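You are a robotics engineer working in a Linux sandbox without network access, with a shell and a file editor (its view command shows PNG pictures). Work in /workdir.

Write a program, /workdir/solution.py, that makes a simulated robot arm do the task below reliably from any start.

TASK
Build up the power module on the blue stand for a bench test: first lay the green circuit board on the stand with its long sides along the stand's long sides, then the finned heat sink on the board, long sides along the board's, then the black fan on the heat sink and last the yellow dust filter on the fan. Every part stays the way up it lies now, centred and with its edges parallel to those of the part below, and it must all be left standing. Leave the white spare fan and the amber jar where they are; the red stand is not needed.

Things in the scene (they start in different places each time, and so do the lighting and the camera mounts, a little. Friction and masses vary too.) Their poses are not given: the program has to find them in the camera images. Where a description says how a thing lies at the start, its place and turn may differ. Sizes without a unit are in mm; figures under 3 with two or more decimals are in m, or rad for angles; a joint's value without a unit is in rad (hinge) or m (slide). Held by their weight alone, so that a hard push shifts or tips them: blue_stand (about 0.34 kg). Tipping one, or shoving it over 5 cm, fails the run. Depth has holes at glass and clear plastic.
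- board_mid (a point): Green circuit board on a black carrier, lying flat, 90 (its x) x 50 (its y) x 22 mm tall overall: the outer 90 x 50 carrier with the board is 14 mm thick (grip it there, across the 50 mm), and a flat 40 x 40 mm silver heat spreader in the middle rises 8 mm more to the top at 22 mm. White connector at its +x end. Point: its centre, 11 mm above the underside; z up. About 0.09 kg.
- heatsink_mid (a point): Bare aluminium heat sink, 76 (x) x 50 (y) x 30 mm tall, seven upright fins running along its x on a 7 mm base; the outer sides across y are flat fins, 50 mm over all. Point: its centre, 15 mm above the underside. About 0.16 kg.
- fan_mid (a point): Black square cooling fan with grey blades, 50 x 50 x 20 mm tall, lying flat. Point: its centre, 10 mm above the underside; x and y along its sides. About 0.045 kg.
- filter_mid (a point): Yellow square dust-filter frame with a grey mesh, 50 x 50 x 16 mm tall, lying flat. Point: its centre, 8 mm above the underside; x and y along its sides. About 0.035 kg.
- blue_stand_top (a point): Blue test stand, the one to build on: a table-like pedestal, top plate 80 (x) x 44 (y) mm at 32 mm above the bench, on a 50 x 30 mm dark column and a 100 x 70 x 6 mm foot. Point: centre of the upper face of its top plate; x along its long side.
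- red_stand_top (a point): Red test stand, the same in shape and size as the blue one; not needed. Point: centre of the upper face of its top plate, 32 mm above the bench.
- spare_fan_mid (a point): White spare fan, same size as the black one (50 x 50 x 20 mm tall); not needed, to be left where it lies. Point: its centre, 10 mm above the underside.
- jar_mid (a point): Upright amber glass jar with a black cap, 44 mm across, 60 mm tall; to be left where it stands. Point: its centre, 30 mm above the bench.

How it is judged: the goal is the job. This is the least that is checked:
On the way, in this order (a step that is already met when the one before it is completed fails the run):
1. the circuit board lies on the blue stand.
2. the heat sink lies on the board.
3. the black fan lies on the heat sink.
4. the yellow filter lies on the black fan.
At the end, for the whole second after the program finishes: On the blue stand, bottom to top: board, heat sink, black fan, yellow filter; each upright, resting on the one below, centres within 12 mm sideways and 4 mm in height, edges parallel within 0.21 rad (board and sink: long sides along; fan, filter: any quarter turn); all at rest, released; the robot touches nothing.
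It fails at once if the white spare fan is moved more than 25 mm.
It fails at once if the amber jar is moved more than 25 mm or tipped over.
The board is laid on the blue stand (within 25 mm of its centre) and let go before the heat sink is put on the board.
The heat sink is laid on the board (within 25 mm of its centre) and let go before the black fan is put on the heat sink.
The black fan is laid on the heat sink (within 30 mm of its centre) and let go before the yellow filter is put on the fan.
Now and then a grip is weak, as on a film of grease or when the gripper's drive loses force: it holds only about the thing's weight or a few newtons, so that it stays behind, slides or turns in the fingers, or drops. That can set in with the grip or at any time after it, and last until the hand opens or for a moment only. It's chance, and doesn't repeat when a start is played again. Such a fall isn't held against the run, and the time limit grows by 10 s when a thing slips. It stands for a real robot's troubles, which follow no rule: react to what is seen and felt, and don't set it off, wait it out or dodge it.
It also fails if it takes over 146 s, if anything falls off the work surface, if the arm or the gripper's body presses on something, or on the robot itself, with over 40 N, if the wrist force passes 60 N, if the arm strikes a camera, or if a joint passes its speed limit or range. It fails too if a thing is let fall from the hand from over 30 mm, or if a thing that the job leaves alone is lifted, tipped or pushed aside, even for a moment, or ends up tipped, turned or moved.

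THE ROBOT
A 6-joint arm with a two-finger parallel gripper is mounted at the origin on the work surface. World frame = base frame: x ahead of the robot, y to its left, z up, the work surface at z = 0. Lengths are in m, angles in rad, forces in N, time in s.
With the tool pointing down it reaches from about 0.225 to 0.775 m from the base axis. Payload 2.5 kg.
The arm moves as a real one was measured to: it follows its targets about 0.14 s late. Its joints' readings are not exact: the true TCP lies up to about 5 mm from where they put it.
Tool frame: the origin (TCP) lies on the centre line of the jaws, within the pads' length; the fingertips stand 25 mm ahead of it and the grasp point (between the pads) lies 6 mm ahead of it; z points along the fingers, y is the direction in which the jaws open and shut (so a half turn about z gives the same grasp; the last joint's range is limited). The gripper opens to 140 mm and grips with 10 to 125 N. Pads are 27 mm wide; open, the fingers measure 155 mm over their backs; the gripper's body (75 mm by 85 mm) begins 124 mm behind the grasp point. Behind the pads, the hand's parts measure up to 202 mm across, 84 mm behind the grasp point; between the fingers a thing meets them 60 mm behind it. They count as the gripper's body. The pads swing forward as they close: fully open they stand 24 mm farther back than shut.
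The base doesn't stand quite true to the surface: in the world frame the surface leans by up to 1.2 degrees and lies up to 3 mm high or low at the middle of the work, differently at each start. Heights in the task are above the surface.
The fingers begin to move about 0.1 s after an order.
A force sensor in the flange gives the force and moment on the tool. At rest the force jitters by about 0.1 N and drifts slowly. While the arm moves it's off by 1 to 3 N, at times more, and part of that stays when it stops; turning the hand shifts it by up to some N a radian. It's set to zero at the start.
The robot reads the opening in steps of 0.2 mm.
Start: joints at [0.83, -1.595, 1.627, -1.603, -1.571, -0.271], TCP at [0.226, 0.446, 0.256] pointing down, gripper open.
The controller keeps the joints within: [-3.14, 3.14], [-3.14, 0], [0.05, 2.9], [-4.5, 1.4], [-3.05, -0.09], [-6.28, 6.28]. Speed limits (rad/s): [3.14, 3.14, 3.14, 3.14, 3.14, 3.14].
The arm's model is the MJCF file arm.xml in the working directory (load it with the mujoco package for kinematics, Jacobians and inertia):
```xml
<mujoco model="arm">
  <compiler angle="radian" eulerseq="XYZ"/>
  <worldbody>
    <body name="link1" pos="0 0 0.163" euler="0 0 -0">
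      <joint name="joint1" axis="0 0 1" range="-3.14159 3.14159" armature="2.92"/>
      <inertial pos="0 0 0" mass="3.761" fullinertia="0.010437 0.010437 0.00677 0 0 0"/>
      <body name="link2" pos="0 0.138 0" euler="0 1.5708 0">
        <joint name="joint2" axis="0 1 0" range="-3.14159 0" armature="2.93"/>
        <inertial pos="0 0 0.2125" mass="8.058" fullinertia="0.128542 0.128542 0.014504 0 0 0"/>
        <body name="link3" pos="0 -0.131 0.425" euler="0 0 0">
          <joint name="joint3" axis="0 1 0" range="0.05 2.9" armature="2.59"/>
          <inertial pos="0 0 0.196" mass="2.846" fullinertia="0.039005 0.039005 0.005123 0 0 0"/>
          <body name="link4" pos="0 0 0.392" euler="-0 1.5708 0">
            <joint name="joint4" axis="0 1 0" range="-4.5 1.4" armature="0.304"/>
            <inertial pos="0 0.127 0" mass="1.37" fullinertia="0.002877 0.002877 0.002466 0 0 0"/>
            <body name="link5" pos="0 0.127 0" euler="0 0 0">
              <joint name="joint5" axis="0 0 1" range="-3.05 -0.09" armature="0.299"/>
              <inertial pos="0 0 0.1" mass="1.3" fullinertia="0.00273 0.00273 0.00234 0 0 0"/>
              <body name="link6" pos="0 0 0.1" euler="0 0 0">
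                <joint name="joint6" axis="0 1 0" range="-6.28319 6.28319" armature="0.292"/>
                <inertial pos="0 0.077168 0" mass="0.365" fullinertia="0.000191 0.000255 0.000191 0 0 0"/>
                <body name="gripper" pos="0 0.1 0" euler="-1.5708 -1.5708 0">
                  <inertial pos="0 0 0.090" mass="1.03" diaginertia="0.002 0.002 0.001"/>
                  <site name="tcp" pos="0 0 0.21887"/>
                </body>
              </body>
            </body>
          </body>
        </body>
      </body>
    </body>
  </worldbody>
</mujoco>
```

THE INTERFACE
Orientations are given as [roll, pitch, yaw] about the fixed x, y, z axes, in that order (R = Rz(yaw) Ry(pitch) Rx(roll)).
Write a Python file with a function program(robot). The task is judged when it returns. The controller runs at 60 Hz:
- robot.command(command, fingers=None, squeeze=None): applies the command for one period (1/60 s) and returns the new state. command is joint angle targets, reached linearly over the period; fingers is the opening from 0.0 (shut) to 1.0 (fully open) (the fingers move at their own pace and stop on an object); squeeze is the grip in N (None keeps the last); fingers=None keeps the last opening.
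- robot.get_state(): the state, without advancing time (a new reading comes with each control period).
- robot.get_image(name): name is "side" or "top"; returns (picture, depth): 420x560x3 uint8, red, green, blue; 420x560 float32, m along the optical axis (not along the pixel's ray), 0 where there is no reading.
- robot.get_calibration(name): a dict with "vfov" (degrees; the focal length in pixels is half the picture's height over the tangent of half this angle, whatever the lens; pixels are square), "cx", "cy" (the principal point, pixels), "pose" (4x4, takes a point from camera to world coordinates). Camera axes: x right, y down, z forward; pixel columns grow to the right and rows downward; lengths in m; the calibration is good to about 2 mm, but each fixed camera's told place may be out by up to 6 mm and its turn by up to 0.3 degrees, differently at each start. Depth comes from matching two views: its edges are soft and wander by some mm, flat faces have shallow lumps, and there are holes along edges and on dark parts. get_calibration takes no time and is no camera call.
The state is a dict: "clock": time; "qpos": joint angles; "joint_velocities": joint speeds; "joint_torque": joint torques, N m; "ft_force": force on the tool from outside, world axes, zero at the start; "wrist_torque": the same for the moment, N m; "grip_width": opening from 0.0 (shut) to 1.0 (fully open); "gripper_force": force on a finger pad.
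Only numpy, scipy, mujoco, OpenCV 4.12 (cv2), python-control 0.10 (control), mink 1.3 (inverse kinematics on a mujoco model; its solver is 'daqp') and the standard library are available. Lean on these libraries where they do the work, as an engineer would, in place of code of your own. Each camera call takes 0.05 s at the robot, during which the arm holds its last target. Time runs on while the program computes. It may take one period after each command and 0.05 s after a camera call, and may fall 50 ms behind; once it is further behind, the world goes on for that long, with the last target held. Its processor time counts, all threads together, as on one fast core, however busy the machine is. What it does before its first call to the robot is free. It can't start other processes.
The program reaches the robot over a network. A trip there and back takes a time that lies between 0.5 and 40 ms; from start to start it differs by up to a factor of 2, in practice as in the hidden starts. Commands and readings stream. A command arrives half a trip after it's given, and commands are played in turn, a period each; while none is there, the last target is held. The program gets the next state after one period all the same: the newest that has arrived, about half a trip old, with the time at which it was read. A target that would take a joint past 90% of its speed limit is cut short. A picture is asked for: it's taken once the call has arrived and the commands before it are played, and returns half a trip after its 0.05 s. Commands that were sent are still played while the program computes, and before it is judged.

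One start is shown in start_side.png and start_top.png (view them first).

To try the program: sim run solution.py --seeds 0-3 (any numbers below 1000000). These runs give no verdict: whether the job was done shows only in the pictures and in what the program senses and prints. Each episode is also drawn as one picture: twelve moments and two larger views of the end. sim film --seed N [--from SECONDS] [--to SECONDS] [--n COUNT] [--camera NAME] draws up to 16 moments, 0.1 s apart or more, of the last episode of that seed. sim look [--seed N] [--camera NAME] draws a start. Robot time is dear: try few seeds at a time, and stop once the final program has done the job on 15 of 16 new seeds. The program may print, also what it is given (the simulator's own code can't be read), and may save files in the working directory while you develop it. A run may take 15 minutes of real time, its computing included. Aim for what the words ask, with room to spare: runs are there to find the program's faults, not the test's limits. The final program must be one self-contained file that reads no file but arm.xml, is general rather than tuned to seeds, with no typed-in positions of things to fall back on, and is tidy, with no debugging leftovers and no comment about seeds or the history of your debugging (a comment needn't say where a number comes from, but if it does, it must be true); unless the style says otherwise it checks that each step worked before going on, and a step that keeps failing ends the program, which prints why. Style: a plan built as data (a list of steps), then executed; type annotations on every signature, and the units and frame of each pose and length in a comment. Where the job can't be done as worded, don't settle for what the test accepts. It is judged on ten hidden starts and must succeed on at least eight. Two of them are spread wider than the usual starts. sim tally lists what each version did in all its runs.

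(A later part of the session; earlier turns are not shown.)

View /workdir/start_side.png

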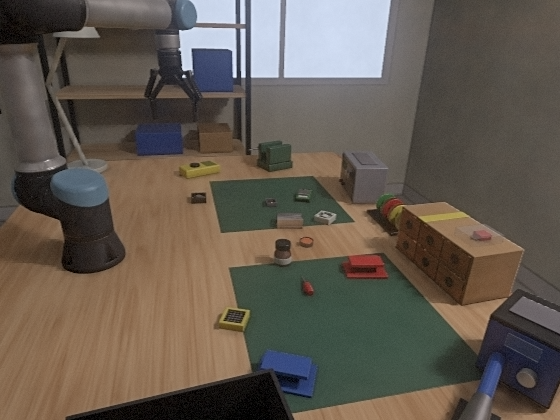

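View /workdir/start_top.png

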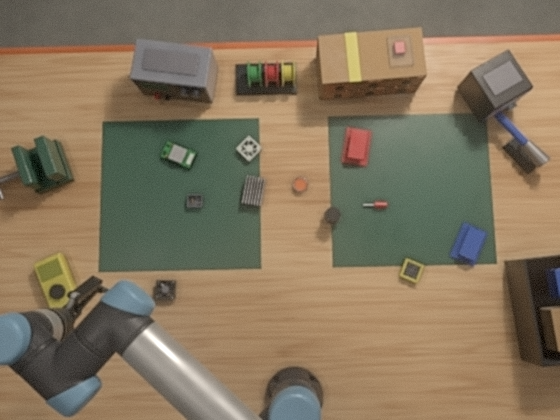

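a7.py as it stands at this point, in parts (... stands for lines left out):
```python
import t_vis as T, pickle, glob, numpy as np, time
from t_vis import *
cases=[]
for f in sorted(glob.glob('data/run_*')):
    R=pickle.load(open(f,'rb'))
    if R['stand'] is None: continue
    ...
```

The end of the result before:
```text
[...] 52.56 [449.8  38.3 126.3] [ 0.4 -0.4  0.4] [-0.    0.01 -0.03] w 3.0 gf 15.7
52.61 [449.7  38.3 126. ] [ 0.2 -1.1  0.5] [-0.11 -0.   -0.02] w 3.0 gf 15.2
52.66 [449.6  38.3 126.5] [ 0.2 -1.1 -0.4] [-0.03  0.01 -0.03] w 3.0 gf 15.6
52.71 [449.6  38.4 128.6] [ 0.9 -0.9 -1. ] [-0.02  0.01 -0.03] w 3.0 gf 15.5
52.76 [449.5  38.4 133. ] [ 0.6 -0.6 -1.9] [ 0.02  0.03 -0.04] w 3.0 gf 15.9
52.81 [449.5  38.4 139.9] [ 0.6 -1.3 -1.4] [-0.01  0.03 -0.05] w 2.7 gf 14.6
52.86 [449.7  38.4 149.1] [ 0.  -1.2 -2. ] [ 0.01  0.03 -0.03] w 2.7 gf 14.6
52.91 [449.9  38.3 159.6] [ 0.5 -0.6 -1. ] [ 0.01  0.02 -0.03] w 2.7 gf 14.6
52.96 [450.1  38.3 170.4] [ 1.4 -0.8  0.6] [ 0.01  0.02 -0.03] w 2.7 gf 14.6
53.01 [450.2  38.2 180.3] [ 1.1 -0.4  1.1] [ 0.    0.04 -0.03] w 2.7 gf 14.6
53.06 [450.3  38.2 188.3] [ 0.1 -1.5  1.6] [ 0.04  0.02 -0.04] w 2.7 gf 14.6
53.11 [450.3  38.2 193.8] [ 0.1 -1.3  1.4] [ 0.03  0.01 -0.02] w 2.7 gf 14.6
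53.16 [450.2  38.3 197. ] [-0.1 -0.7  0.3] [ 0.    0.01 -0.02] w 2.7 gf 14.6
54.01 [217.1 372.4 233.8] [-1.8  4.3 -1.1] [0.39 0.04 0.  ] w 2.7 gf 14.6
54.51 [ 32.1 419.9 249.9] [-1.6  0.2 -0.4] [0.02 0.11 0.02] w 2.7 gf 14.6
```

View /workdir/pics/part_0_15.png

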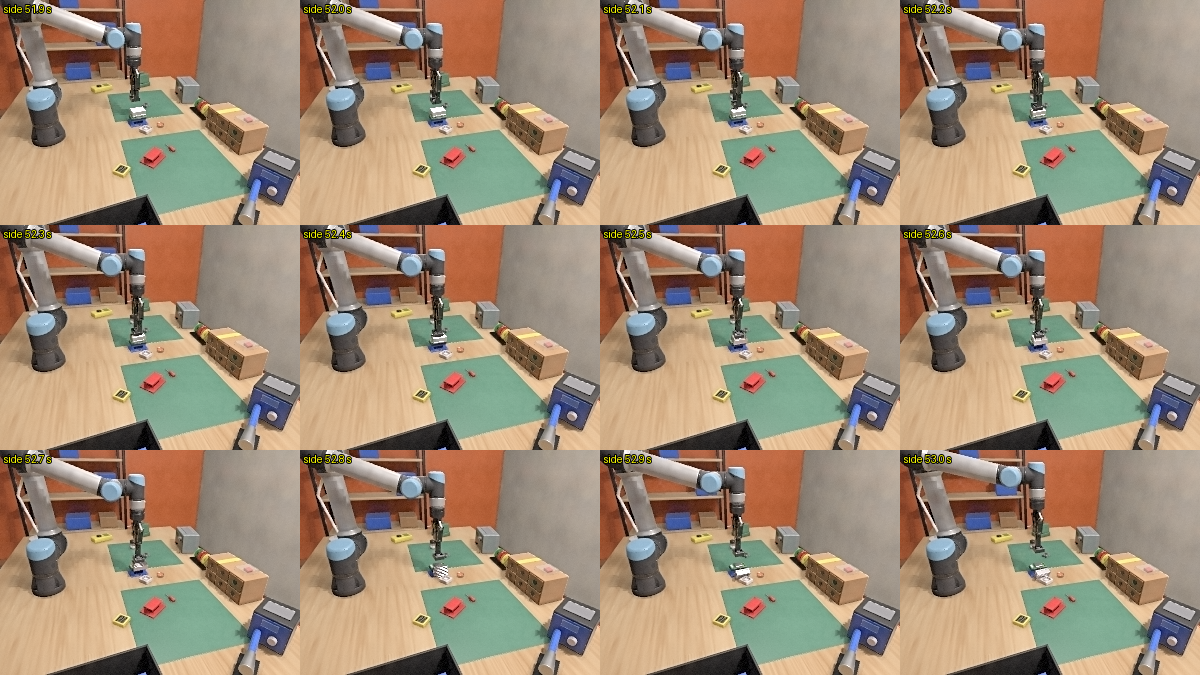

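```bash
cd /workdir; cat > solution.py <<'E'
"""Stack the board, heat sink, fan and filter on the blue stand.

The top camera is first calibrated against the robot's own fingertips. Each part is then
found in the picture, gripped at a height felt from the bench, set down by force, and
checked with the camera before the next one is fetched.

Units are m, rad, N and s. "World" is the robot's base frame. A "height" is measured up
from the bench. A thing's frame has its origin at the middle of its underside, x along its
long side and z up. Pixels (px) are (column, row) in the top camera's picture.
"""
from __future__ import annotations

from dataclasses import dataclass, replace
from typing import Any, Callable

import cv2
import mink
import mujoco
import numpy as np
from scipy import interpolate, ndimage, optimize, sparse, spatial, special
from scipy.spatial.transform import Rotation, Slerp

Array = np.ndarray
Range = tuple[float, float]
Alarm = Callable[[], bool]  # says when a move is to be broken off

PERIOD = 1 / 60  # s

# The hand, m in the tool frame.
FULL_OPENING = 0.140
TIP_AHEAD = 0.025  # of the TCP, when shut
PAD_WIDTH = 0.027
PAD_THICKNESS = 0.0075
SHUT_PADS = 0.012  # both pads together, as thick as they appear in the picture


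class StepFailed(Exception):
    """An attempt did not work; the message says why."""


class SupportMoved(StepFailed):
    """What the step before had settled is no longer in place."""


# ---------------------------------------------------------------- geometry

@dataclass(frozen=True)
class Pose:
    """Where a thing lies flat."""
    xy: Array  # its centre, m, world
    yaw: float  # its x axis about world z, rad
    height: float = 0.0  # its underside above the bench, m


@dataclass(frozen=True)
class Plane:
    """z = level + slope . xy, in m in the world frame."""
    slope: Array
    level: float

    def z(self, xy: Array) -> Array:
        """World z, m, over world xy (..., 2), m."""
        return self.level + xy @ self.slope

    def lift(self, xy: Array, height: Array | float) -> Array:
        """World points (..., 3) at a height above the plane over world xy (..., 2), all in m."""
        return np.concatenate([xy, (self.z(xy) + height)[..., None]], -1)


def fit_plane(points: Array) -> Plane:
    """The nearly level plane that most of the world points (n, 3), m, lie on."""
    terms = np.c_[points[:, :2], np.ones(len(points))]
    inliers = np.abs(points[:, 2]) < 0.03
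    for band in (0.012, 0.006, 0.005, 0.005):  # m
        fit = np.linalg.lstsq(terms[inliers], points[inliers, 2], rcond=None)[0]
        inliers = np.abs(points[:, 2] - terms @ fit) < band
    return Plane(fit[:2], fit[2])


def turn(points: Array, yaw: float) -> Array:
    """Points (..., 2) turned about their origin by a yaw, rad."""
    cos, sin = np.cos(yaw), np.sin(yaw)
    return points @ np.array([[cos, sin], [-sin, cos]])


def wrap(angle: Array | float, period: float) -> Array | float:
    """The equivalent angle nearest to zero, rad."""
    return (angle + period / 2) % period - period / 2


def about_z(angle: Array | float) -> Rotation:
    """A turn, rad, about world z."""
    return Rotation.from_rotvec(np.multiply.outer(angle, [0.0, 0.0, 1.0]))


def azimuth(points: Array) -> Array:
    """The bearing, rad, of world points (..., 2 or 3) from the base."""
    return np.arctan2(points[..., 1], points[..., 0])


def grid(half_x: float, half_y: float, pitch: float) -> Array:
    """Points (n, 2) that fill a centred rectangle about a pitch apart, in the unit given."""
    xs, ys = (np.linspace(-half, half, round(2 * half / pitch) + 1) for half in (half_x, half_y))
    return np.stack(np.meshgrid(xs, ys), -1).reshape(-1, 2)


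SQUARE = grid(1.0, 1.0, 2.0)
CIRCLE = np.array([turn(np.array([1.0, 0.0]), step * np.pi / 6) for step in range(12)])


# ---------------------------------------------------------------- what the things look like

@dataclass(frozen=True)
class Tone:
    """Ranges that a surface's colour stays in under the varying light."""
    light: Range  # log of brightness over the bench's median brightness
    red: Range  # log of red over green
    blue: Range  # log of blue over green


BLUE = Tone((-2.0, 2.0), (-1.5, 0.1), (0.12, 2.0))
YELLOW = Tone((-0.1, 2.0), (-0.05, 0.2), (-2.0, -0.25))
GREEN = Tone((-1.2, 0.4), (-2.0, -0.06), (-2.0, -0.12))
BRIGHT = Tone((0.15, 2.0), (-0.1, 0.1), (-0.15, 0.05))
METAL = Tone((-0.5, 2.0), (-0.08, 0.12), (-0.12, 0.05))
GREY = Tone((-0.55, 0.35), (-0.05, 0.15), (-0.35, 0.05))
DARK = Tone((-3.0, -0.2), (-0.12, 0.17), (-0.2, 0.05))
PALE = Tone((-0.25, 2.0), (-0.1, 0.12), (-0.2, 0.05))


@dataclass(frozen=True)
class Block:
    """Alike upright boxes or cylinders of a thing's model, in m in the thing's frame."""
    size: tuple[float, float]  # along x and y
    z: Range  # bottom and top
    tone: Tone | None = None  # None for a detail that the coarse search leaves out
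    at: tuple[tuple[float, float], ...] = ((0.0, 0.0),)  # centres
    sag: float = 0.0  # how far below its top the depth camera reads
    disc: bool = False


@dataclass(frozen=True)
class Thing:
    name: str
    blocks: tuple[Block, ...]  # lowest first; the first one is the outline
    look_period: float  # rad of yaw after which it looks the same
    fit_period: float  # rad of yaw after which it fits the stack equally well
    shine: float = 0.0  # 0 to 1: how little its overall brightness can be trusted

    @property
    def size(self) -> Array:
        """Length and width, m."""
        return np.array(self.blocks[0].size)

    @property
    def tall(self) -> float:
        """From underside to top, m."""
        return max(block.z[1] for block in self.blocks)


STAND = Thing("blue stand", (
    Block((0.100, 0.070), (0.0, 0.006)),  # foot
    Block((0.080, 0.044), (0.026, 0.032), BLUE, sag=0.002),  # top plate
), np.pi, np.pi)
BOARD = Thing("circuit board", (
    Block((0.090, 0.050), (0.0, 0.014), GREEN, sag=0.001),
    Block((0.012, 0.032), (0.014, 0.020), BRIGHT, at=((0.036, 0.0),), sag=0.005),  # connector
    Block((0.040, 0.040), (0.014, 0.022), BRIGHT, sag=0.002),  # heat spreader
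), 2 * np.pi, np.pi)
SINK = Thing("heat sink", (
    Block((0.076, 0.050), (0.0, 0.030), METAL, sag=0.010),
    Block((0.076, 0.003), (0.030, 0.030),  # fin tops
          at=tuple((0.0, y) for y in np.linspace(-0.0235, 0.0235, 7))),
), np.pi, np.pi, shine=0.85)
FAN = Thing("black fan", (
    Block((0.050, 0.050), (0.0, 0.020), DARK, sag=0.009),
    Block((0.045, 0.045), (0.020, 0.020), disc=True),  # blades
    Block((0.005, 0.005), (0.020, 0.020), at=tuple(map(tuple, 0.02 * SQUARE))),  # screws
    Block((0.019, 0.019), (0.019, 0.019), GREY, sag=0.005, disc=True),  # hub
), np.pi / 2, np.pi / 2)
FILTER = Thing("dust filter", (
    Block((0.050, 0.050), (0.0, 0.016), YELLOW, sag=0.005),
    Block((0.037, 0.037), (0.016, 0.016), GREY, sag=0.004),  # mesh
), np.pi / 2, np.pi / 2)
SPARE_FAN = Thing("spare fan", (
    Block((0.050, 0.050), (0.0, 0.020), PALE, sag=0.009),
), np.pi / 2, np.pi / 2)


def probe_points(thing: Thing, height: float) -> tuple[Array, Array, Array, Array, Array]:
    """Points on and around a thing whose underside is at a height, m: their xy and z, m, in
    its frame, the lowest and highest features expected there, and weights that add up to 1."""
    blocks = [block for block in thing.blocks if block.tone]
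    half = np.array(blocks[0].size) / 2
    points, tops, ranges = [], [], []
    for point in grid(*(half - 0.0035), 0.006):
        insets = [np.min(np.array(each.size) / 2 - np.abs(point - each.at[0])) for each in blocks]
        block, inset = [pair for pair in zip(blocks, insets) if pair[1] > -0.0025][-1]
        if inset > 0.0025:  # colours mix near an edge
            reading, play = height + block.z[1] - block.sag, 0.005 + 0.03 * height
            droop = 0.3 * (height + block.z[1] - 0.015) * (insets[0] < 0.008)  # soft depth edges
            points.append(point)
            tops.append(block.z[1])
            ranges.append([(reading - play - droop, reading + play),
                           block.tone.light, block.tone.red, block.tone.blue])
    rim = grid(*(half + 0.009), 0.012)  # any colour will do here, but it has to be low
    rim = rim[np.any(np.abs(rim) > half + 0.008, axis=1)]
    ranges += [[(-1.0, height + max(0.006, thing.tall / 2.5))] + [(-9.0, 9.0)] * 3] * len(rim)
    low, high = np.array(ranges, np.float32).transpose(2, 0, 1)
    weights = np.r_[np.full(len(points), 0.7 / len(points)), np.full(len(rim), 0.3 / len(rim))]
    return np.vstack([points, rim]), np.r_[tops, np.full(len(rim), tops[0])], low, high, weights


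# ---------------------------------------------------------------- seeing

WORK_X = (0.16, 0.77)  # m, world: the part of the bench that is searched
WORK_Y = (-0.63, 0.63)  # m, world
BLUR = 1.0  # px, standard deviation of the picture's blur
MISMATCH_LIMIT = 0.22  # of the search's cost, which runs from 0 to 1


@dataclass(frozen=True)
class Camera:
    focal: float  # px
    centre: Array  # principal point, px
    rotation: Array  # camera axes to world axes
    position: Array  # m, world

    def project(self, points: Array) -> Array:
        """Pixels (..., 2) of world points (..., 3), m."""
        local = (points - self.position) @ self.rotation
        return self.focal * local[..., :2] / local[..., 2:] + self.centre

    def cloud(self, depth: Array) -> Array:
        """World points (rows, columns, 3), m, of a depth picture, m."""
        rows, columns = np.indices(depth.shape)
        rays = (np.stack([columns, rows], -1) - self.centre) / self.focal
        return np.dstack([rays * depth[..., None], depth]) @ self.rotation.T + self.position

    def moved(self, change: Array) -> Camera:
        """The camera shifted by change[:3], m, and turned by change[3:], rad, in world axes."""
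        return replace(self, position=self.position + change[:3],
                       rotation=Rotation.from_rotvec(change[3:]).as_matrix() @ self.rotation)


def soft_polygon(corners: Array, pixels: Array) -> Array:
    """How much of each pixel (n, 2) the blurred convex hull of the corners, px, covers."""
    hull = corners[cv2.convexHull(corners.astype(np.float32), returnPoints=False)[:, 0]]
    edges = np.roll(hull, -1, 0) - hull
    inward = edges[:, ::-1] * [-1, 1] / np.linalg.norm(edges, axis=1, keepdims=True)
    inside = inward @ pixels.T - np.sum(hull * inward, 1)[:, None]
    if len(hull) == 4:  # exact for rectangles, however thin
        side = special.ndtr(inside / BLUR)
        return (side[0] + side[2] - 1) * (side[1] + side[3] - 1)
    return special.ndtr(inside.min(0) / BLUR)


def pixels_around(centre: Array, reach: int, shape: tuple[int, ...]) -> Array:
    """The pixels (n, 2) of a picture of this shape within a reach of a centre, px."""
    pixels = (np.round(centre) + grid(reach, reach, 1.0)).astype(int)
    return pixels[np.all((pixels >= 0) & (pixels < [shape[1], shape[0]]), axis=1)]


def unexplained(values: Array, shares: Array) -> Array:
    """What is left of pixel values (n, channels) when each region of shares (n, regions)
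    is given its best colour."""
    normal = shares.T @ shares + 1e-4 * np.eye(shares.shape[1])
    return (values - shares @ np.linalg.solve(normal, shares.T @ values)).ravel()


class View:
    """One look at the bench through the top camera."""

    def __init__(self, colour: Array, depth: Array, camera: Camera, bench: Plane) -> None:
        self.colour, self.camera, self.bench = colour, camera, bench
        nearest = ndimage.distance_transform_edt(
            depth == 0, return_distances=False, return_indices=True)
        points = camera.cloud(depth[tuple(nearest)])
        self.xy = points[..., :2]  # m, world, of each pixel
        low, high = np.transpose([WORK_X, WORK_Y])
        self.inside = np.all((low < self.xy) & (self.xy < high), axis=2)
        # The depth has an offset of its own, so heights, m, are taken from the bench as seen.
        self.seen_bench = fit_plane(points[self.inside][::7])
        self.height = cv2.GaussianBlur(points[..., 2] - self.seen_bench.z(self.xy), (0, 0), 0.8)
        smooth = cv2.GaussianBlur(colour, (0, 0), 0.8) + 8.0
        red, green, blue = np.log(smooth).transpose(2, 0, 1)
        light = np.log(smooth.mean(2))
        self.features = np.dstack([self.height, light - np.median(light[self.inside]),
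                                   red - green, blue - green]).astype(np.float32)

    def relief(self) -> Array:
        """The height, m, of what stands on the bench in each pixel, else 0. Low things barely
        show in the depth, so spots coloured like neither wood nor mat count as well."""
        red, blue = self.features[..., 2], self.features[..., 3]
        around = cv2.medianBlur(self.colour.astype(np.uint8), 41)
        stands_out = np.abs(self.colour - around).max(2) > 0.15 * around.max(2)  # unlike glare
        foreign = ((blue > -0.15) & (red > -0.1) & stands_out) | (red > 0.36) | (blue > 0.05)
        foreign = ndimage.binary_dilation(ndimage.binary_opening(foreign, np.ones((2, 2))))
        return np.where(foreign | (self.height > 0.010), np.maximum(self.height, 0.016), 0.0)

    def obstacles(self, part: Thing | None = None, pose: Pose | None = None) -> Array:
        """Points (n, 3) on what stands on the bench, but for one part: world xy and height, m."""
        relief = self.relief()
        if part is not None:
            columns, rows = self.patch(part, pose, 5.0).T
            relief[rows, columns] *= relief[rows, columns] > pose.height + part.tall + 0.01
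        raised = (relief > 0.0) & (relief < 0.2) & (self.xy[..., 0] > 0.12)  # not the parked arm
        return np.c_[self.xy[raised], relief[raised]]

    def raised_spots(self, thing: Thing) -> Array:
        """World xy (n, 2), m, where the depth allows the thing's centre to be on the bench."""
        raised = (self.height > 0.006) & (self.height < thing.tall + 0.015) & self.inside
        return self.xy[::2, ::2][ndimage.binary_erosion(raised, iterations=3)[::2, ::2]]

    def search(self, thing: Thing, centres: Array, height: float) -> tuple[Pose, float]:
        """The best pose for the thing among the centres (n, 2), m, world, with its underside
        at this height, m, and its cost."""
        points, tops, low, high, weights = probe_points(thing, height)
        scale = np.array([0.005, 0.25, 0.1, 0.1], np.float32)  # of each feature: a full miss
        results = []
        for yaw in np.arange(0.0, thing.look_period - 1e-6, np.pi / 18):
            spots = self.bench.lift(centres[:, None] + turn(points, yaw), height + tops)
            pixels = self.camera.project(spots).astype(np.float32)
            seen = cv2.remap(self.features, pixels, None, cv2.INTER_LINEAR)
            misses = (seen - np.clip(seen, low, high)) / scale
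            costs = np.minimum(np.einsum("ijk,ijk->ij", misses, misses), 1.0) @ weights
            results.append((Pose(centres[costs.argmin()], yaw, height), float(costs.min())))
        return min(results, key=lambda result: result[1])

    def cover(self, thing: Thing, pose: Pose, pixels: Array) -> Array:
        """The share (n, regions) that each block's sides and top have in each pixel (n, 2)."""
        shares = np.zeros((len(pixels), 0))
        for block in thing.blocks:
            face, whole = np.zeros((2, len(pixels)))
            for centre in block.at:
                outline = (CIRCLE if block.disc else SQUARE) * block.size / 2 + centre
                outline = pose.xy + turn(outline, pose.yaw)
                bottom, top = (self.camera.project(self.bench.lift(outline, pose.height + z))
                               for z in block.z)
                face += soft_polygon(top, pixels)
                if block.z[0] < block.z[1]:
                    whole += soft_polygon(np.vstack([bottom, top]), pixels)
            whole = np.maximum(whole, face)
            shares = np.c_[shares * (1 - whole[:, None]), whole - face, face]
        return shares

    def patch(self, thing: Thing, pose: Pose, margin: float) -> Array:
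        """The pixels (n, 2) on the thing or within a margin of it, px."""
        centre = self.camera.project(self.bench.lift(pose.xy, pose.height + thing.tall / 2))
        pixels = pixels_around(centre, 34, self.height.shape)
        return pixels[self.cover(thing, pose, pixels).sum(1) > special.ndtr(-margin / BLUR)]

    def refine(self, thing: Thing, pose: Pose) -> Pose:
        """The nearby pose at which the thing's drawn model explains the picture best."""
        pixels = self.patch(thing, pose, 4.0)
        columns, rows = pixels.T
        # Reflections vary slowly, so on a shiny thing each pixel counts against its neighbours.
        tree = spatial.KDTree(pixels)
        near = sparse.csr_array(tree.sparse_distance_matrix(tree, 3.0, output_type="coo_matrix"))
        near.data[:] = 1.0
        sharpen = sparse.eye_array(len(rows)) - sparse.diags_array(thing.shine / near.sum(1)) @ near
        values = sharpen @ np.c_[2 * self.height[rows, columns] / (pose.height + thing.tall),
                                 5 * np.log(self.colour[rows, columns].mean(1) + 30.0),
                                 6 * self.features[rows, columns, 2:]]
        # The background (mat, wood, shadow, the part below) gets a colour in each direction.
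        bearing = np.arctan2(*(pixels - pixels.mean(0)).T)[:, None] - np.arange(12) * np.pi / 6
        sectors = np.maximum(1 - np.abs(wrap(bearing, 2 * np.pi)) / (np.pi / 6), 0.0)

        def shifted(change: Array) -> Pose:
            """The pose changed by x, y, m, and yaw, rad, in the thing's frame."""
            return Pose(pose.xy + turn(change[:2], pose.yaw), pose.yaw + change[2], pose.height)

        def misfit(change: Array) -> Array:
            shares = self.cover(thing, shifted(change), pixels)
            background = sectors * (1 - shares.sum(1))[:, None]
            return unexplained(values, sharpen @ np.c_[shares, background])

        # Fins and screws make false minima, so start from the best of several shifts and turns.
        starts = [(0.0, y, yaw) for y in np.linspace(-0.004, 0.004, 5) for yaw in (-0.08, 0, 0.08)]
        starts += [(0.0, 0.0, yaw) for yaw in (-0.6, -0.4, -0.2, 0.2, 0.4, 0.6)]
        start = min(np.array(starts), key=lambda change: np.sum(misfit(change) ** 2))
        fit = optimize.least_squares(misfit, start, x_scale=[0.002, 0.002, 0.07],
                                     loss="soft_l1", ftol=1e-4, max_nfev=12)
        return shifted(fit.x)

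    def locate(self, thing: Thing, places: list[tuple[Array, float]]) -> Pose | None:
        """The thing's pose, or None if it is not seen. Each place to look in is a set of
        centres (n, 2), m, world, and the height, m, that its underside would have there."""
        rough = [self.search(thing, *place)[0] for place in places if len(place[0])]
        finer = [self.search(thing, pose.xy + grid(0.006, 0.006, 0.002), pose.height)
                 for pose in rough]
        pose, cost = min(finer, key=lambda result: result[1], default=(None, np.inf))
        return self.refine(thing, self.refine(thing, pose)) if cost < MISMATCH_LIMIT else None

    def sight_fingertips(self, empty: View, position: Array, rotation: Rotation) -> Array | None:
        """How far, px, the shut fingertips appear from where the TCP pose (m, world) puts them.
        `empty` is the same scene without the hand. None if they are not clearly seen."""
        section = SQUARE * [PAD_WIDTH / 2, SHUT_PADS / 2]
        front, back = (self.camera.project(position + rotation.apply(np.c_[section, [z] * 4]))
                       for z in (TIP_AHEAD, TIP_AHEAD - 0.060))
        outline = np.vstack([front, back])
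        ahead = front.mean(0) - back.mean(0)
        ahead /= np.linalg.norm(ahead)
        # Only the ends of the pads are used: farther back the fingers widen.
        window = pixels_around(front.mean(0), 18, self.height.shape)
        window = window[(soft_polygon(outline, window) > special.ndtr(-4.0 / BLUR))
                        & (window @ ahead > np.max(front @ ahead) - 6.0)]

        def misfit(whole: Array, fraction: Array) -> Array:
            """Of plain pads before the known background, over the misfit without pads, when
            they are shifted by whole pixels and a fraction."""
            columns, rows = (window + whole.astype(int)).T
            seen, behind = self.colour[rows, columns].reshape(-1, 1), empty.colour[rows, columns]
            pads = soft_polygon(outline + fraction, window)[:, None]
            regions = np.c_[((1 - pads) * behind).ravel(), np.kron(pads, np.eye(3))]
            without = np.linalg.norm(unexplained(seen, behind.reshape(-1, 1)))
            return unexplained(seen, regions) / without

        shift = min(grid(9.0, 9.0, 1.0), key=lambda whole: np.sum(misfit(whole, np.zeros(2)) ** 2))
        fit = optimize.least_squares(lambda fraction: misfit(shift, fraction), np.zeros(2))
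        clear = np.linalg.norm(fit.fun) < 0.6 and np.all(np.abs(fit.x) < 1.5)
        return shift + fit.x if clear else None


# ---------------------------------------------------------------- the arm

JOINT_SPEED = 2.0  # rad/s, peak
SQUEEZE = 15.0  # N: ample for these parts, and they slide before a push gets hard
CREEP = 0.004  # m/s where contact is expected, for it is stiff
CONTACT_STEP = 3.0  # N of sudden rise that means contact
CONTACT_LIMIT = 8.0  # N of gradual rise that means contact


def tips_ahead(opening: float) -> float:
    """How far the fingertips stand ahead of the TCP, m, at an opening, m: the pads swing."""
    return TIP_AHEAD - float(np.interp(opening, [0.0, 0.025, 0.05, 0.08, 0.11, 0.14],
                                       [0.0, 0.0, 0.0016, 0.0056, 0.0124, 0.024]))


def never() -> bool:
    """The alarm of a move that always runs to its end."""
    return False


class Arm:
    """Moves the TCP. Positions are in m in the world frame; rotations take tool to world."""

    def __init__(self, robot: Any) -> None:
        self.robot = robot
        self.model = mink.Configuration(mujoco.MjModel.from_xml_path("arm.xml"))
        self.task = mink.FrameTask("tcp", "site", position_cost=1.0, orientation_cost=1.0)
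        self.state = robot.get_state()
        self.target = np.array(self.state["qpos"])  # rad, the last joint command

    @property
    def opening(self) -> float:
        """Between the pads, m."""
        return self.state["grip_width"] * FULL_OPENING

    def pose(self, joints: Array | None = None) -> tuple[Array, Rotation]:
        """The TCP pose at these joint angles, rad, or else at the last command."""
        self.model.update(self.target if joints is None else joints)
        matrix = self.model.get_transform_frame_to_world("tcp", "site").as_matrix()
        return matrix[:3, 3], Rotation.from_matrix(matrix[:3, :3])

    def solve(self, position: Array, rotation: Rotation, near: Array) -> Array:
        """Joint angles, rad, for a TCP pose, starting from nearby ones."""
        self.model.update(near)
        self.task.set_target(mink.SE3.from_rotation_and_translation(
            mink.SO3.from_matrix(rotation.as_matrix()), position))
        for _ in range(20):
            change = mink.solve_ik(self.model, [self.task], 1.0, "daqp", damping=1e-6)
            self.model.integrate_inplace(change, 1.0)
            if np.abs(change).max() < 1e-3:
                break
        if np.abs(self.task.compute_error(self.model)).max() > 1e-3:
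            raise StepFailed(f"the arm cannot reach {position.round(3)} m")
        return self.model.q

    def send(self, joints: Array) -> None:
        """Command joint angles, rad, for one period."""
        self.target = joints
        self.state = self.robot.command(joints)

    def wait(self, seconds: float) -> None:
        for _ in range(round(seconds / PERIOD)):
            self.send(self.target)

    def start_fingers(self, opening: float) -> None:
        """Start the fingers towards an opening, m."""
        self.state = self.robot.command(self.target, opening / FULL_OPENING, SQUEEZE)

    def move_fingers(self, opening: float) -> None:
        """Move the fingers towards an opening, m, and wait until they stop."""
        self.start_fingers(opening)
        seen = []
        while len(seen) < 90 and (len(seen) < 18 or np.ptp(seen[-8:]) > 0.0003):
            self.send(self.target)
            seen.append(self.opening)

    def follow(self, path: Array, rotation: Rotation, speed: float, alarm: Alarm = never) -> None:
        """Run through the points (n, 3) at about a speed, m/s, at most, while turning to a
        rotation. Brakes to a stop on an alarm."""
        # The turning is spread in a frame that turns with the base, to keep the wrist unwound.
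        knots = np.linspace(0.0, 1.0, len(path))
        bearings = about_z(azimuth(path))
        ends = [bearings[0].inv() * self.pose()[1], bearings[-1].inv() * rotation]
        rotations = bearings * Slerp([0.0, 1.0], Rotation.concatenate(ends))(knots)
        joints = [self.target]
        for index in range(1, len(path)):
            joints.append(self.solve(path[index], rotations[index], joints[-1]))
        spline = interpolate.CubicSpline(knots, joints)
        length = np.linalg.norm(np.diff(path, axis=0), axis=1).sum()
        steady = max(length / speed, np.abs(spline(knots, 1)).max() / JOINT_SPEED)  # s
        # A minimum-jerk move peaks at 1.875 times its mean speed; short ones are kept gentle.
        duration = max(1.875 * steady, 0.25 + 1.2 * np.sqrt(length))
        phase, pace, braking = 0.0, 1.0, False
        while phase < 1.0 and pace > 0.0:
            braking = braking or alarm()
            pace -= braking * PERIOD / 0.3
            phase = min(1.0, phase + max(pace, 0.0) * PERIOD / duration)
            self.send(spline(phase ** 3 * (10 - 15 * phase + 6 * phase ** 2)))

    def slide(self, position: Array, speed: float, alarm: Alarm = never) -> None:
        """Move in a straight line at up to a speed, m/s, without turning."""
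        start, rotation = self.pose()
        self.follow(np.linspace(start, position, 6), rotation, speed, alarm)

    def swing(self, position: Array, rotation: Rotation) -> None:
        """Move briskly round the base to a pose."""
        ends = np.array([self.pose()[0], position])
        polar = np.c_[np.hypot(ends[:, 0], ends[:, 1]), azimuth(ends), ends[:, 2]]
        radius, bearing, z = np.linspace(*polar, 14).T
        self.follow(np.c_[radius * np.cos(bearing), radius * np.sin(bearing), z], rotation, 1.0)

    def feel_down(self, highest: float, lowest: float, alarm: Alarm = never) -> float | None:
        """Descend until contact, which is expected between two values of the TCP's world z, m.
        Rests there without pressing and gives that z, or None if nothing was felt."""
        self.wait(0.15)
        position, rotation = self.pose()
        forces = [self.state["ft_force"][2]]
        while position[2] > lowest and not alarm():
            position[2] -= (CREEP if position[2] < highest else 3 * CREEP) * PERIOD
            self.send(self.solve(position, rotation, self.target))
            force = self.state["ft_force"][2]
            if force > min(np.median(forces[-20:]) + CONTACT_STEP, forces[0] + CONTACT_LIMIT):
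                position[2] = self.pose(self.state["qpos"])[0][2]
                for back, seconds in ((0.0015, 0.05), (0.0002, 0.1)):  # the arm lags: rein it in
                    self.send(self.solve(position + [0.0, 0.0, back], rotation, self.target))
                    self.wait(seconds)
                return position[2]
            forces.append(force)
        return None


# ---------------------------------------------------------------- planning round obstacles

TIP_CLEARANCE = 0.0025  # m from the gripping fingertips down to the part's underside
# Tiers of the hand, m: bottom above the fingertips, half depth, reach beyond a pad's face.
HAND_TIERS = ((0.0, PAD_WIDTH / 2, PAD_THICKNESS), (0.025, 0.016, 0.016), (0.050, 0.020, 0.032),
              (0.075, 0.020, 0.055), (0.130, 0.045, 0.055))


@dataclass(frozen=True)
class Grasp:
    """How the hand holds a part."""
    yaw: float  # the tool's x axis in the part's frame, rad
    shift: float  # the TCP from the part's centre along the tool's x axis, m
    span: float  # the part's width between the pads, m
    opening: float  # between the pads on the way in and out, m

    def xy(self, part: Pose) -> Array:
        """Where the TCP is, m, world, when the part has this pose."""
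        return part.xy + turn(np.array([self.shift, 0.0]), part.yaw + self.yaw)

    def gap(self, part: Pose, points: Array, above: float = 0.0) -> float:
        """The open hand's gap, m, to the obstacle points when it is raised this far, m, above
        its grip on a part with this pose."""
        tips = Pose(self.xy(part), part.yaw + self.yaw, part.height + TIP_CLEARANCE + above)
        return hand_gap(points, tips, self.opening)


def hand_gap(points: Array, tips: Pose, opening: float) -> float:
    """The sideways gap, m, between obstacle points (world xy and height, m) and the downward
    hand with its fingertips at a pose and an opening, m. Negative if they overlap."""
    along, across = np.abs(turn(points[:, :2] - tips.xy, -tips.yaw)).T
    gap = 0.1
    for bottom, half_depth, reach in HAND_TIERS:
        gaps = np.maximum(along - half_depth, across - opening / 2 - reach)
        gap = np.min(gaps[points[:, 2] > tips.height + bottom], initial=gap)
    return float(gap)


def choose_grasp(part: Thing, pose: Pose, points: Array) -> Grasp:
    """The best grasp among the obstacle points (world xy and height, m). A centred one across
    the part's width is preferred unless something stands in its way."""
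    points = points[np.linalg.norm(points[:, :2] - pose.xy, axis=1) < 0.2]

    def worth(grasp: Grasp) -> float:
        gap = grasp.gap(pose, points)
        return (min(gap, 0.008) + 0.01 * gap + 0.2 * (grasp.opening - grasp.span)
                - 0.4 * abs(grasp.shift) - 0.2 * (grasp.span - part.size[1]))

    return max((Grasp(yaw, shift, span, span + play)
                for yaw, span in ((0.0, part.size[1]), (np.pi / 2, part.size[0]))
                for shift in (0.0, -0.008, 0.008, -0.016, 0.016)
                for play in (0.022, 0.012)), key=worth)


def carry_route(part: Thing, start: Pose, goal: Pose, points: Array) -> tuple[Array, Array]:
    """World xy (n, 2) and underside heights (n), m, along which to carry a part past the
    obstacle points. The route stays low and bends round other things where it can, so that a
    dropped part lands flat on bare bench."""
    cell, corner = 0.005, np.array([0.0, -0.8])  # m, world: a map of the obstacles' heights
    relief = np.zeros((200, 320), np.float32)
    cells = np.clip((points[:, :2] - corner) / cell, 0, np.array(relief.shape) - 1).astype(int)
    np.maximum.at(relief, tuple(cells.T), points[:, 2])

    def grown(radius: float) -> Array:
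        """The map with each obstacle widened by a radius, m."""
        size = (2 * round(radius / cell) + 1,) * 2
        return cv2.dilate(relief, cv2.getStructuringElement(cv2.MORPH_ELLIPSE, size))

    # The part and the pads pass over what is near; the wide knuckles ride 75 mm higher.
    floor = np.maximum(grown(0.065), grown(0.11) - 0.075)

    def below(route: Array) -> Array:
        """The height, m, to be cleared at each world xy (n, 2), m."""
        return ndimage.map_coordinates(floor, ((route - corner) / cell).T, order=0)

    def cost(route: Array) -> float:
        steps = np.linalg.norm(np.gradient(route, axis=0), axis=1)
        radii, under = np.linalg.norm(route, axis=1), below(route)
        out_of_reach = np.abs(radii - np.clip(radii, 0.29, 0.74))
        return float(steps @ (1 + 3 * (under > 0) + 150 * under + 5000 * out_of_reach))

    chord = goal.xy - start.xy
    phase = np.linspace(0.0, 1.0, 6 + round(np.linalg.norm(chord) / 0.015))[:, None]
    bends = [bow * np.sin(np.pi * phase) + wave * np.sin(2 * np.pi * phase)
             for bow in np.linspace(-0.4, 0.4, 17) for wave in np.linspace(-0.15, 0.15, 7)]
    route = min((start.xy + phase * chord + bend * turn(chord, np.pi / 2) for bend in bends),
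                key=cost)
    # Leave room for the part to slide down to the very tips of the fingers.
    heights = below(route) + part.tall + 0.008
    over_goal = np.linalg.norm(route - goal.xy, axis=1) < 0.1
    heights[over_goal] = np.maximum(heights[over_goal], goal.height + part.tall + 0.004)
    heights[0] = max(heights[0], start.height + part.tall + 0.008)
    return route, ndimage.gaussian_filter1d(ndimage.maximum_filter1d(heights, 11), 2.5, radius=5)


# ---------------------------------------------------------------- the job

DOWN = Rotation.from_euler("x", np.pi)  # the tool pointing down at zero yaw
PARK = np.array([0.03, 0.42, 0.25])  # TCP, m, world: out of the top camera's way
TRAVEL_Z = 0.20  # TCP, m, world: the empty hand clears the finished stack
# Where the fingertips are shown to the camera, m, world.
SHOW_SPOTS = np.array([[0.38, 0.40], [0.60, 0.13], [0.60, -0.13], [0.38, -0.40]])
SHOW_Z = 0.14  # TCP, m, world
SHOW_LEAN = 0.7  # rad from the vertical, so that the hand does not hide them
BENCH_MIDDLE = np.array([0.5, 0.0])  # m, world
# The fingers aim only this far, m, inside a part, so they cannot snap at one that slips out.
BITE = 0.007
SEATED_OFFSET = 0.005  # m from the stand's axis
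SEATED_TWIST = 0.09  # rad from the stand's edges


class Job:
    """What is known of the scene, and the actions that the plan is made of."""

    def __init__(self, robot: Any) -> None:
        self.robot, self.arm = robot, Arm(robot)
        told = robot.get_calibration("top")
        rows, mount = len(robot.get_image("top")[1]), np.array(told["pose"])
        self.camera = Camera(rows / 2 / np.tan(np.radians(told["vfov"]) / 2),
                             np.array([told["cx"], told["cy"]]), mount[:3, :3], mount[:3, 3])
        self.bench = Plane(np.zeros(2), 0.0)
        self.seen_slope = np.zeros(2)  # of the bench, by the depth camera
        self.touches: list[Array] = []  # points felt on the bench, m, world
        self.pictures: tuple[Array, Array] | None = None  # of the bench, while they are current
        self.stand: Pose | None = None
        self.spare_fan: Pose | None = None

    # -- sensing

    def photograph(self, count: int) -> tuple[Array, Array]:
        """Colour and depth, m, averaged over several pictures once the arm is still."""
        self.arm.wait(0.45)
        colours, depths = map(np.array, zip(*(self.robot.get_image("top") for _ in range(count))))
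        return (colours.mean(0, dtype=np.float32),
                depths.sum(0) / np.maximum(np.count_nonzero(depths, axis=0), 1))

    def look(self) -> View:
        """The bench as it is now, seen with the arm out of the way."""
        if self.pictures is None:
            self.travel(PARK, about_z(azimuth(PARK)) * DOWN)
            self.pictures = self.photograph(4)
        return View(*self.pictures, self.camera, self.bench)

    def fit_bench(self) -> None:
        """Reconcile the slope that was seen with the points that were felt."""
        touches = np.reshape(self.touches, (-1, 3))
        terms = np.vstack([np.eye(3), np.c_[touches[:, :2] - BENCH_MIDDLE, np.ones(len(touches))]])
        values = np.r_[self.seen_slope, 0.0, touches[:, 2]]
        errors = np.r_[0.004, 0.004, 0.003, [0.0005] * len(touches)]  # slopes, rad; the rest, m
        fit = np.linalg.lstsq(terms / errors[:, None], values / errors, rcond=None)[0]
        self.bench = Plane(fit[:2], fit[2] - fit[:2] @ BENCH_MIDDLE)

    def find(self, view: View, thing: Thing, height: float = 0.0) -> Pose | None:
        """The thing's pose on the bench or, given the height, m, that it belongs at, on the
        stack. None if it is not seen."""
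        spots = view.raised_spots(thing)
        if self.spare_fan is not None:  # never to be taken for a part
            spots = spots[np.linalg.norm(spots - self.spare_fan.xy, axis=1) > 0.035]
        places = [(spots, 0.0)]
        if height > 0.0:
            places.append((self.stand.xy + grid(0.04, 0.04, 0.005), height))
        return view.locate(thing, places)

    def judge(self, thing: Thing, pose: Pose, height: float, ease: float = 1.0) -> tuple[bool, str]:
        """Whether a thing lies on the stand's axis at a height, m, within `ease` times the
        usual tolerances, and how it lies in words."""
        if not np.isclose(pose.height, height):
            return False, f"the {thing.name} is not on the stack"
        offset = np.linalg.norm(pose.xy - self.stand.xy)
        twist = abs(wrap(pose.yaw - self.stand.yaw, thing.fit_period))
        return (offset < ease * SEATED_OFFSET and twist < ease * SEATED_TWIST,
                f"the {thing.name} is {offset * 1000:.1f} mm and {twist:.2f} rad from true")

    # -- moving

    def upright(self, xy: Array, yaw: float) -> Rotation:
        """The tool square to the bench with its x axis at a world yaw, rad, or half a turn on,
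        whichever turns the wrist less at world xy, m."""
        lean = Rotation.from_rotvec([self.bench.slope[1], -self.bench.slope[0], 0.0])
        return lean * about_z(azimuth(xy) + wrap(yaw - azimuth(xy), np.pi)) * DOWN

    def tcp_at(self, xy: Array, height: Array | float, opening: float) -> Array:
        """The TCP, m, world, that puts the fingertips over world xy at a height and an
        opening, all in m."""
        ahead = tips_ahead(opening)
        return self.bench.lift(xy - self.bench.slope * ahead, height + ahead)

    def rise(self) -> None:
        """Take the hand straight up, clear of everything."""
        here = self.arm.pose()[0]
        if here[2] < TRAVEL_Z - 0.01:
            self.arm.slide(np.r_[here[:2], TRAVEL_Z], 0.5)

    def travel(self, position: Array, rotation: Rotation) -> None:
        """Take the empty hand over everything to a TCP pose, m, world."""
        self.rise()
        self.arm.swing(position, rotation)

    def touch_bench(self, xy: Array, opening: float, clear: float) -> float:
        """Lower the fingertips onto the bench at world xy, by feel below a clear height, and
        give its world z. All lengths are in m."""
        spread = 0.005 if self.touches else 0.010
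        self.arm.slide(self.tcp_at(xy, max(clear, spread), opening), 0.3)
        expected = self.tcp_at(xy, 0.0, opening)[2]
        contact = self.arm.feel_down(expected + spread, expected - spread - 0.004)
        if contact is None:
            raise StepFailed("the bench was not felt where it should be")
        if contact > expected + spread + 0.003:
            raise StepFailed("the fingertips met something above the bench")
        felt = contact - tips_ahead(opening)
        if contact < expected + spread - 0.001:  # else it may be something thin on the bench
            self.touches.append(np.r_[xy, felt])
            self.fit_bench()
        return felt

    def pick(self, part: Thing, pose: Pose, points: Array) -> Grasp:
        """Close the hand on a part that lies among obstacle points (world xy and height, m)."""
        grasp = choose_grasp(part, pose, points)
        xy = grasp.xy(pose)
        # How far above the grip, m, the way down stops being certainly clear.
        clear = next((above for above in np.arange(0.0, 0.13, 0.02)
                      if grasp.gap(pose, points, above) > 0.003), 0.14)
        self.pictures = None
        self.arm.start_fingers(grasp.opening)
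        self.travel(np.r_[xy, TRAVEL_Z], self.upright(xy, pose.yaw + grasp.yaw))
        grip = self.tcp_at(xy, pose.height + TIP_CLEARANCE, grasp.span)
        if pose.height == 0.0:
            bench = self.touch_bench(xy, grasp.opening, clear + TIP_CLEARANCE)
            grip[2] = bench + TIP_CLEARANCE + tips_ahead(grasp.span)
        else:
            self.arm.slide(grip + [0.0, 0.0, part.tall + 0.003], 0.3)
            if self.arm.feel_down(grip[2], grip[2]) is not None:
                raise StepFailed(f"the fingertips met something on the way to the {part.name}")
        self.arm.slide(grip, 0.1)
        self.arm.move_fingers(grasp.span - BITE)
        closed = self.arm.opening
        if abs(closed - grasp.span) > 0.6 * BITE:
            self.arm.move_fingers(max(grasp.opening, closed + 0.008))
            raise StepFailed(f"the hand closed to {closed * 1000:.0f} mm on the {part.name}")
        return grasp

    def place(self, part: Thing, grasp: Grasp, start: Pose, height: float, points: Array) -> None:
        """Carry the held part past obstacle points (world xy and height, m) to the stand's
        axis, set its underside down at a height, m, and let go."""
        def lost() -> bool:
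            return self.arm.opening < grasp.span - 0.6 * BITE

        def check_grip() -> None:
            if lost():
                raise StepFailed(f"the {part.name} slipped out of the hand")

        # Of the yaws that fit the stack, take one that turns the wrist little and unwinds it.
        wound = wrap(start.yaw + grasp.yaw - azimuth(grasp.xy(start)), np.pi)
        easy = azimuth(self.stand.xy) - azimuth(start.xy) - wound / 3
        twist = easy + wrap(self.stand.yaw - start.yaw - easy, part.fit_period)
        goal = Pose(self.stand.xy, start.yaw + twist, height)
        rotation = Rotation.from_rotvec(twist * np.r_[-self.bench.slope, 1.0]) * self.arm.pose()[1]
        route, heights = carry_route(part, start, goal, points)
        route += np.linspace(grasp.xy(start) - start.xy, grasp.xy(goal) - goal.xy, len(route))
        path = self.tcp_at(route, heights + TIP_CLEARANCE, grasp.span)
        seat = self.tcp_at(grasp.xy(goal), height + TIP_CLEARANCE, grasp.span)

        self.arm.slide(path[0], 0.2, lost)
        check_grip()
        self.arm.follow(path, rotation, 0.4, lost)
        check_grip()
        # The part may have slid down the pads, so the whole of that distance is felt.
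        self.arm.slide(seat + [0.0, 0.0, part.tall], 0.1, lost)
        check_grip()
        # In a weak grip it slides up unfelt, and then rests on the stack all the same.
        self.arm.feel_down(seat[2] + 0.003, seat[2] - 0.004, lost)
        check_grip()
        self.arm.move_fingers(grasp.opening)

    def show_fingertips(self, empty: View, spot: Array) -> None:
        """Hold the shut fingertips out against the brightest bare bench near a spot, m, world."""
        backdrop = empty.features[..., 1] - 20 * np.maximum(empty.height, 0.005)
        spots = Plane(np.zeros(2), SHOW_Z).lift(spot + grid(0.04, 0.04, 0.02), 0.0)
        columns, rows = self.camera.project(spots).astype(int).T
        position = spots[ndimage.minimum_filter(backdrop, 21)[rows, columns].argmax()]
        along = about_z(azimuth(position)).apply([np.sin(SHOW_LEAN), 0.0, -np.cos(SHOW_LEAN)])
        across = np.cross(along, self.camera.position - position)  # the pads are seen edge on
        across /= np.linalg.norm(across)
        self.arm.swing(position - 0.02 * along * [1, 1, 0],
                       Rotation.from_matrix(np.c_[np.cross(across, along), across, along]))

    # -- the plan's actions: each checks its own outcome and says what it found

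    def calibrate(self) -> str:
        """Correct the camera's pose so that it sees the fingertips where the joints put them."""
        self.arm.start_fingers(0.0)
        empty = self.look()
        tips, pixels = [], []  # m, world; px
        for spot in SHOW_SPOTS:
            self.show_fingertips(empty, spot)
            view = View(*self.photograph(2), self.camera, self.bench)
            position, rotation = self.arm.pose(self.arm.state["qpos"])
            shift = view.sight_fingertips(empty, position, rotation)
            if shift is not None:
                tips.append(position + rotation.apply([0.0, 0.0, TIP_AHEAD]))
                pixels.append(self.camera.project(tips[-1]) + shift)
        if len(tips) < 3:
            raise StepFailed("the camera did not see the fingertips clearly")
        spread = np.array([0.005] * 3 + [0.003] * 3)  # m and rad: how far the told pose may be out

        def misses(change: Array) -> Array:
            """Of each sighting, px, with the camera moved by this many spreads."""
            return self.camera.moved(change * spread).project(np.array(tips)) - pixels

        fit = optimize.least_squares(lambda change: np.r_[misses(change).ravel() / 0.3, change],
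                                     np.zeros(6), loss="soft_l1", f_scale=2.0)
        agreeing = np.sum(np.linalg.norm(misses(fit.x), axis=1) < 1.0)
        if agreeing < 3:
            raise StepFailed("the sightings of the fingertips disagree")
        self.camera = self.camera.moved(fit.x * spread)
        self.seen_slope = self.look().seen_bench.slope
        self.fit_bench()
        return f"{agreeing} sightings of the fingertips agree"

    def survey(self) -> str:
        """Find the stand, and feel the bench beside it so that its height is known."""
        view = self.look()
        self.spare_fan = self.spare_fan or self.find(view, SPARE_FAN)
        stand = self.find(view, STAND)
        if stand is None:
            raise StepFailed(f"the {STAND.name} is not seen")
        if not self.touches:
            points = view.obstacles()
            rings = np.vstack([stand.xy + radius * CIRCLE for radius in (0.09, 0.13, 0.17)])
            spots = [Pose(xy, azimuth(xy)) for xy in rings if 0.3 < np.linalg.norm(xy) < 0.68]
            spot = max(spots, key=lambda tips: min(hand_gap(points, tips, 0.0), 0.04))
            self.arm.start_fingers(0.0)
            self.travel(np.r_[spot.xy, TRAVEL_Z], self.upright(spot.xy, spot.yaw))
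            self.touch_bench(spot.xy, 0.0, 0.02)
            self.rise()
        self.stand = self.look().refine(STAND, stand)
        return f"it stands at {self.stand.xy.round(3)} m"

    def lay(self, part: Thing, support: Thing, height: float) -> str:
        """Lay a part on its support, whose top is at a height, m, and check that it lies true."""
        view = self.look()
        pose = self.find(view, part, height)
        if pose is not None and self.judge(part, pose, height)[0]:
            return self.judge(part, pose, height)[1]
        if pose is None or pose.height == 0.0:  # the support is in view; a fall may have knocked it
            below = self.find(view, support, height - support.tall)
            if below is not None:
                seated, words = self.judge(support, below, height - support.tall, ease=1.4)
                if not seated:
                    raise SupportMoved(words)
        if pose is None:
            raise StepFailed(f"the {part.name} is not seen lying flat")
        points = view.obstacles(part, pose)
        self.place(part, self.pick(part, pose, points), pose, height, points)
        pose = self.find(self.look(), part, height)
        if pose is None:
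            raise StepFailed(f"the {part.name} is not seen after it was let go")
        seated, words = self.judge(part, pose, height)
        if not seated:
            raise StepFailed(words)
        return words


# ---------------------------------------------------------------- the plan

@dataclass(frozen=True)
class Step:
    title: str
    action: Callable[..., str]  # a method of Job; raises StepFailed unless its check passes
    arguments: tuple[Any, ...] = ()


TRIES = 5  # failures of one step that end the program


def build_plan() -> list[Step]:
    plan = [Step("calibrate the camera", Job.calibrate), Step("survey the stand", Job.survey)]
    layers = (STAND, BOARD, SINK, FAN, FILTER)
    height = 0.0  # m above the bench
    for support, part in zip(layers, layers[1:]):
        height += support.tall
        title = f"lay the {part.name} on the {support.name}"
        plan.append(Step(title, Job.lay, (part, support, height)))
    return plan


def program(robot: Any) -> None:
    """Execute the plan. A failed step is tried again after a fresh look; if its support has
    moved, the step before it is done again first."""
    plan, job = build_plan(), Job(robot)
    failures = [0] * len(plan)
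    index = 0
    while index < len(plan):
        step = plan[index]
        try:
            outcome = step.action(job, *step.arguments)
        except StepFailed as why:
            print(f"{job.arm.state['clock']:5.1f} s  could not {step.title}: {why}")
            failures[index] += 1
            if failures[index] == TRIES:
                job.rise()
                print(f"Giving up: failed {TRIES} times to {step.title}.")
                return
            job.pictures = None
            if isinstance(why, SupportMoved):
                index -= 1
        else:
            print(f"{job.arm.state['clock']:5.1f} s  done: {step.title}; {outcome}")
            index += 1
    print("The module is built.")
E
awk 'length>100{print FILENAME": "FNR": "length}' solution.py
cat > t2.py <<'E'
import pickle,glob,time
from solution import *
def mk(d):
    cal=d['cal']; cam=Camera(210/np.tan(np.radians(cal['vfov'])/2),np.array([cal['cx'],cal['cy']]),cal['pose'][:3,:3],cal['pose'][:3,3])
    fr=d['frames']; D=np.array([f[1] for f in fr]); dep=D.sum(0)/np.maximum((D>0).sum(0),1); col=np.mean([f[0] for f in fr],0,dtype=np.float32)
    return View(col,dep,cam,Plane(np.zeros(2),0.))
tall=[]
for f in sorted(glob.glob('data/run_*')):
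    R=pickle.load(open(f,'rb')); lk=R['looks'][0]; v=View(lk['colour'].astype(np.float32),lk['depth'],Camera(**R['cam']),Plane(**R['bench'])); o=f[-11:]; P={}
    for th in (SPARE_FAN,STAND,BOARD,SINK,FAN,FILTER):
        C=v.raised_spots(th)
        if P: C=C[np.linalg.norm(C-P['spare fan'].xy,axis=1)>.035]
        p,c=v.search(th,C,0.); p,c=v.search(th,p.xy+grid(.006,.006,.002),0.); P[th.name]=p
        o+=f' | {c:.2f}/{v.search(th,C[np.linalg.norm(C-p.xy,axis=1)>.04],0.)[1]:.2f}'
    print(o,min(np.linalg.norm(P['spare fan'].xy-p.xy) for n,p in P.items() if n!='spare fan').round(2))
    pts=v.obstacles(); t=pts[pts[:,2]>.085]; tall.append([t[(t[:,1]>a)&(t[:,1]<a+.1)&(t[:,0]>.4),0].min(initial=2) for a in np.arange(-.6,.6,.1)])
print(np.min(tall,0).round(2))
E
OMP_NUM_THREADS=1 OPENBLAS_NUM_THREADS=1 python t2.py
```

```text
8462289.pkl | 0.00/0.31 | 0.00/0.42 | 0.02/0.26 | 0.00/0.23 | 0.01/0.41 | 0.00/0.31 0.25
8508756.pkl | 0.00/0.18 | 0.01/0.43 | 0.00/0.41 | 0.01/0.33 | 0.00/0.17 | 0.05/0.37 0.12
8720405.pkl | 0.00/0.10 | 0.00/0.43 | 0.01/0.44 | 0.01/0.24 | 0.00/0.21 | 0.03/0.34 0.15
8725368.pkl | 0.00/0.37 | 0.01/0.43 | 0.02/0.29 | 0.01/0.24 | 0.00/0.39 | 0.02/0.36 0.13
8727528.pkl | 0.00/0.45 | 0.01/0.47 | 0.08/0.43 | 0.00/0.26 | 0.00/0.38 | 0.02/0.37 0.2
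8751395.pkl | 0.00/0.13 | 0.01/0.39 | 0.00/0.35 | 0.00/0.32 | 0.01/0.23 | 0.00/0.22 0.21
9065011.pkl | 0.00/0.17 | 0.02/0.48 | 0.02/0.23 | 0.00/0.29 | 0.00/0.37 | 0.01/0.29 0.19
9067446.pkl | 0.00/0.23 | 0.03/0.46 | 0.00/0.46 | 0.00/0.29 | 0.01/0.29 | 0.00/0.23 0.13
9078232.pkl | 0.00/0.24 | 0.00/0.41 | 0.04/0.52 | 0.01/0.21 | 0.00/0.38 | 0.03/0.24 0.21
9084740.pkl | 0.00/0.32 | 0.06/0.47 | 0.02/0.38 | 0.01/0.29 | 0.00/0.36 | 0.01/0.34 0.13
9134887.pkl | 0.00/0.24 | 0.00/0.48 | 0.00/0.40 | 0.01/0.31 | 0.00/0.39 | 0.05/0.32 0.32
9149053.pkl | 0.01/0.04 | 0.02/0.46 | 0.05/0.29 | 0.03/0.29 | 0.01/0.34 | 0.04/0.33 0.25
9150984.pkl | 0.00/0.06 | 0.04/0.52 | 0.00/0.32 | 0.00/0.24 | 0.00/0.32 | 0.01/0.25 0.19
9156858.pkl | 0.00/0.09 | 0.03/0.41 | 0.06/0.35 | 0.00/0.28 | 0.00/0.36 | 0.03/0.09 0.23
9260622.pkl | 0.00/0.22 | 0.01/0.45 | 0.04/0.37 | 0.06/0.24 | 0.00/0.29 | 0.01/0.15 0.1
9288963.pkl | 0.00/0.27 | 0.02/0.42 | 0.02/0.35 | 0.01/0.26 | 0.00/0.34 | 0.00/0.38 0.13
9290053.pkl | 0.01/0.35 | 0.00/0.48 | 0.02/0.30 | 0.01/0.27 | 0.01/0.39 | 0.01/0.22 0.13
9291275.pkl | 0.00/0.16 | 0.01/0.43 | 0.01/0.49 | 0.00/0.18 | 0.00/0.36 | 0.02/0.37 0.1
[0.72 0.76 0.8  0.8  0.79 0.79 2.   0.82 0.78 0.8  0.82 0.58]
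```

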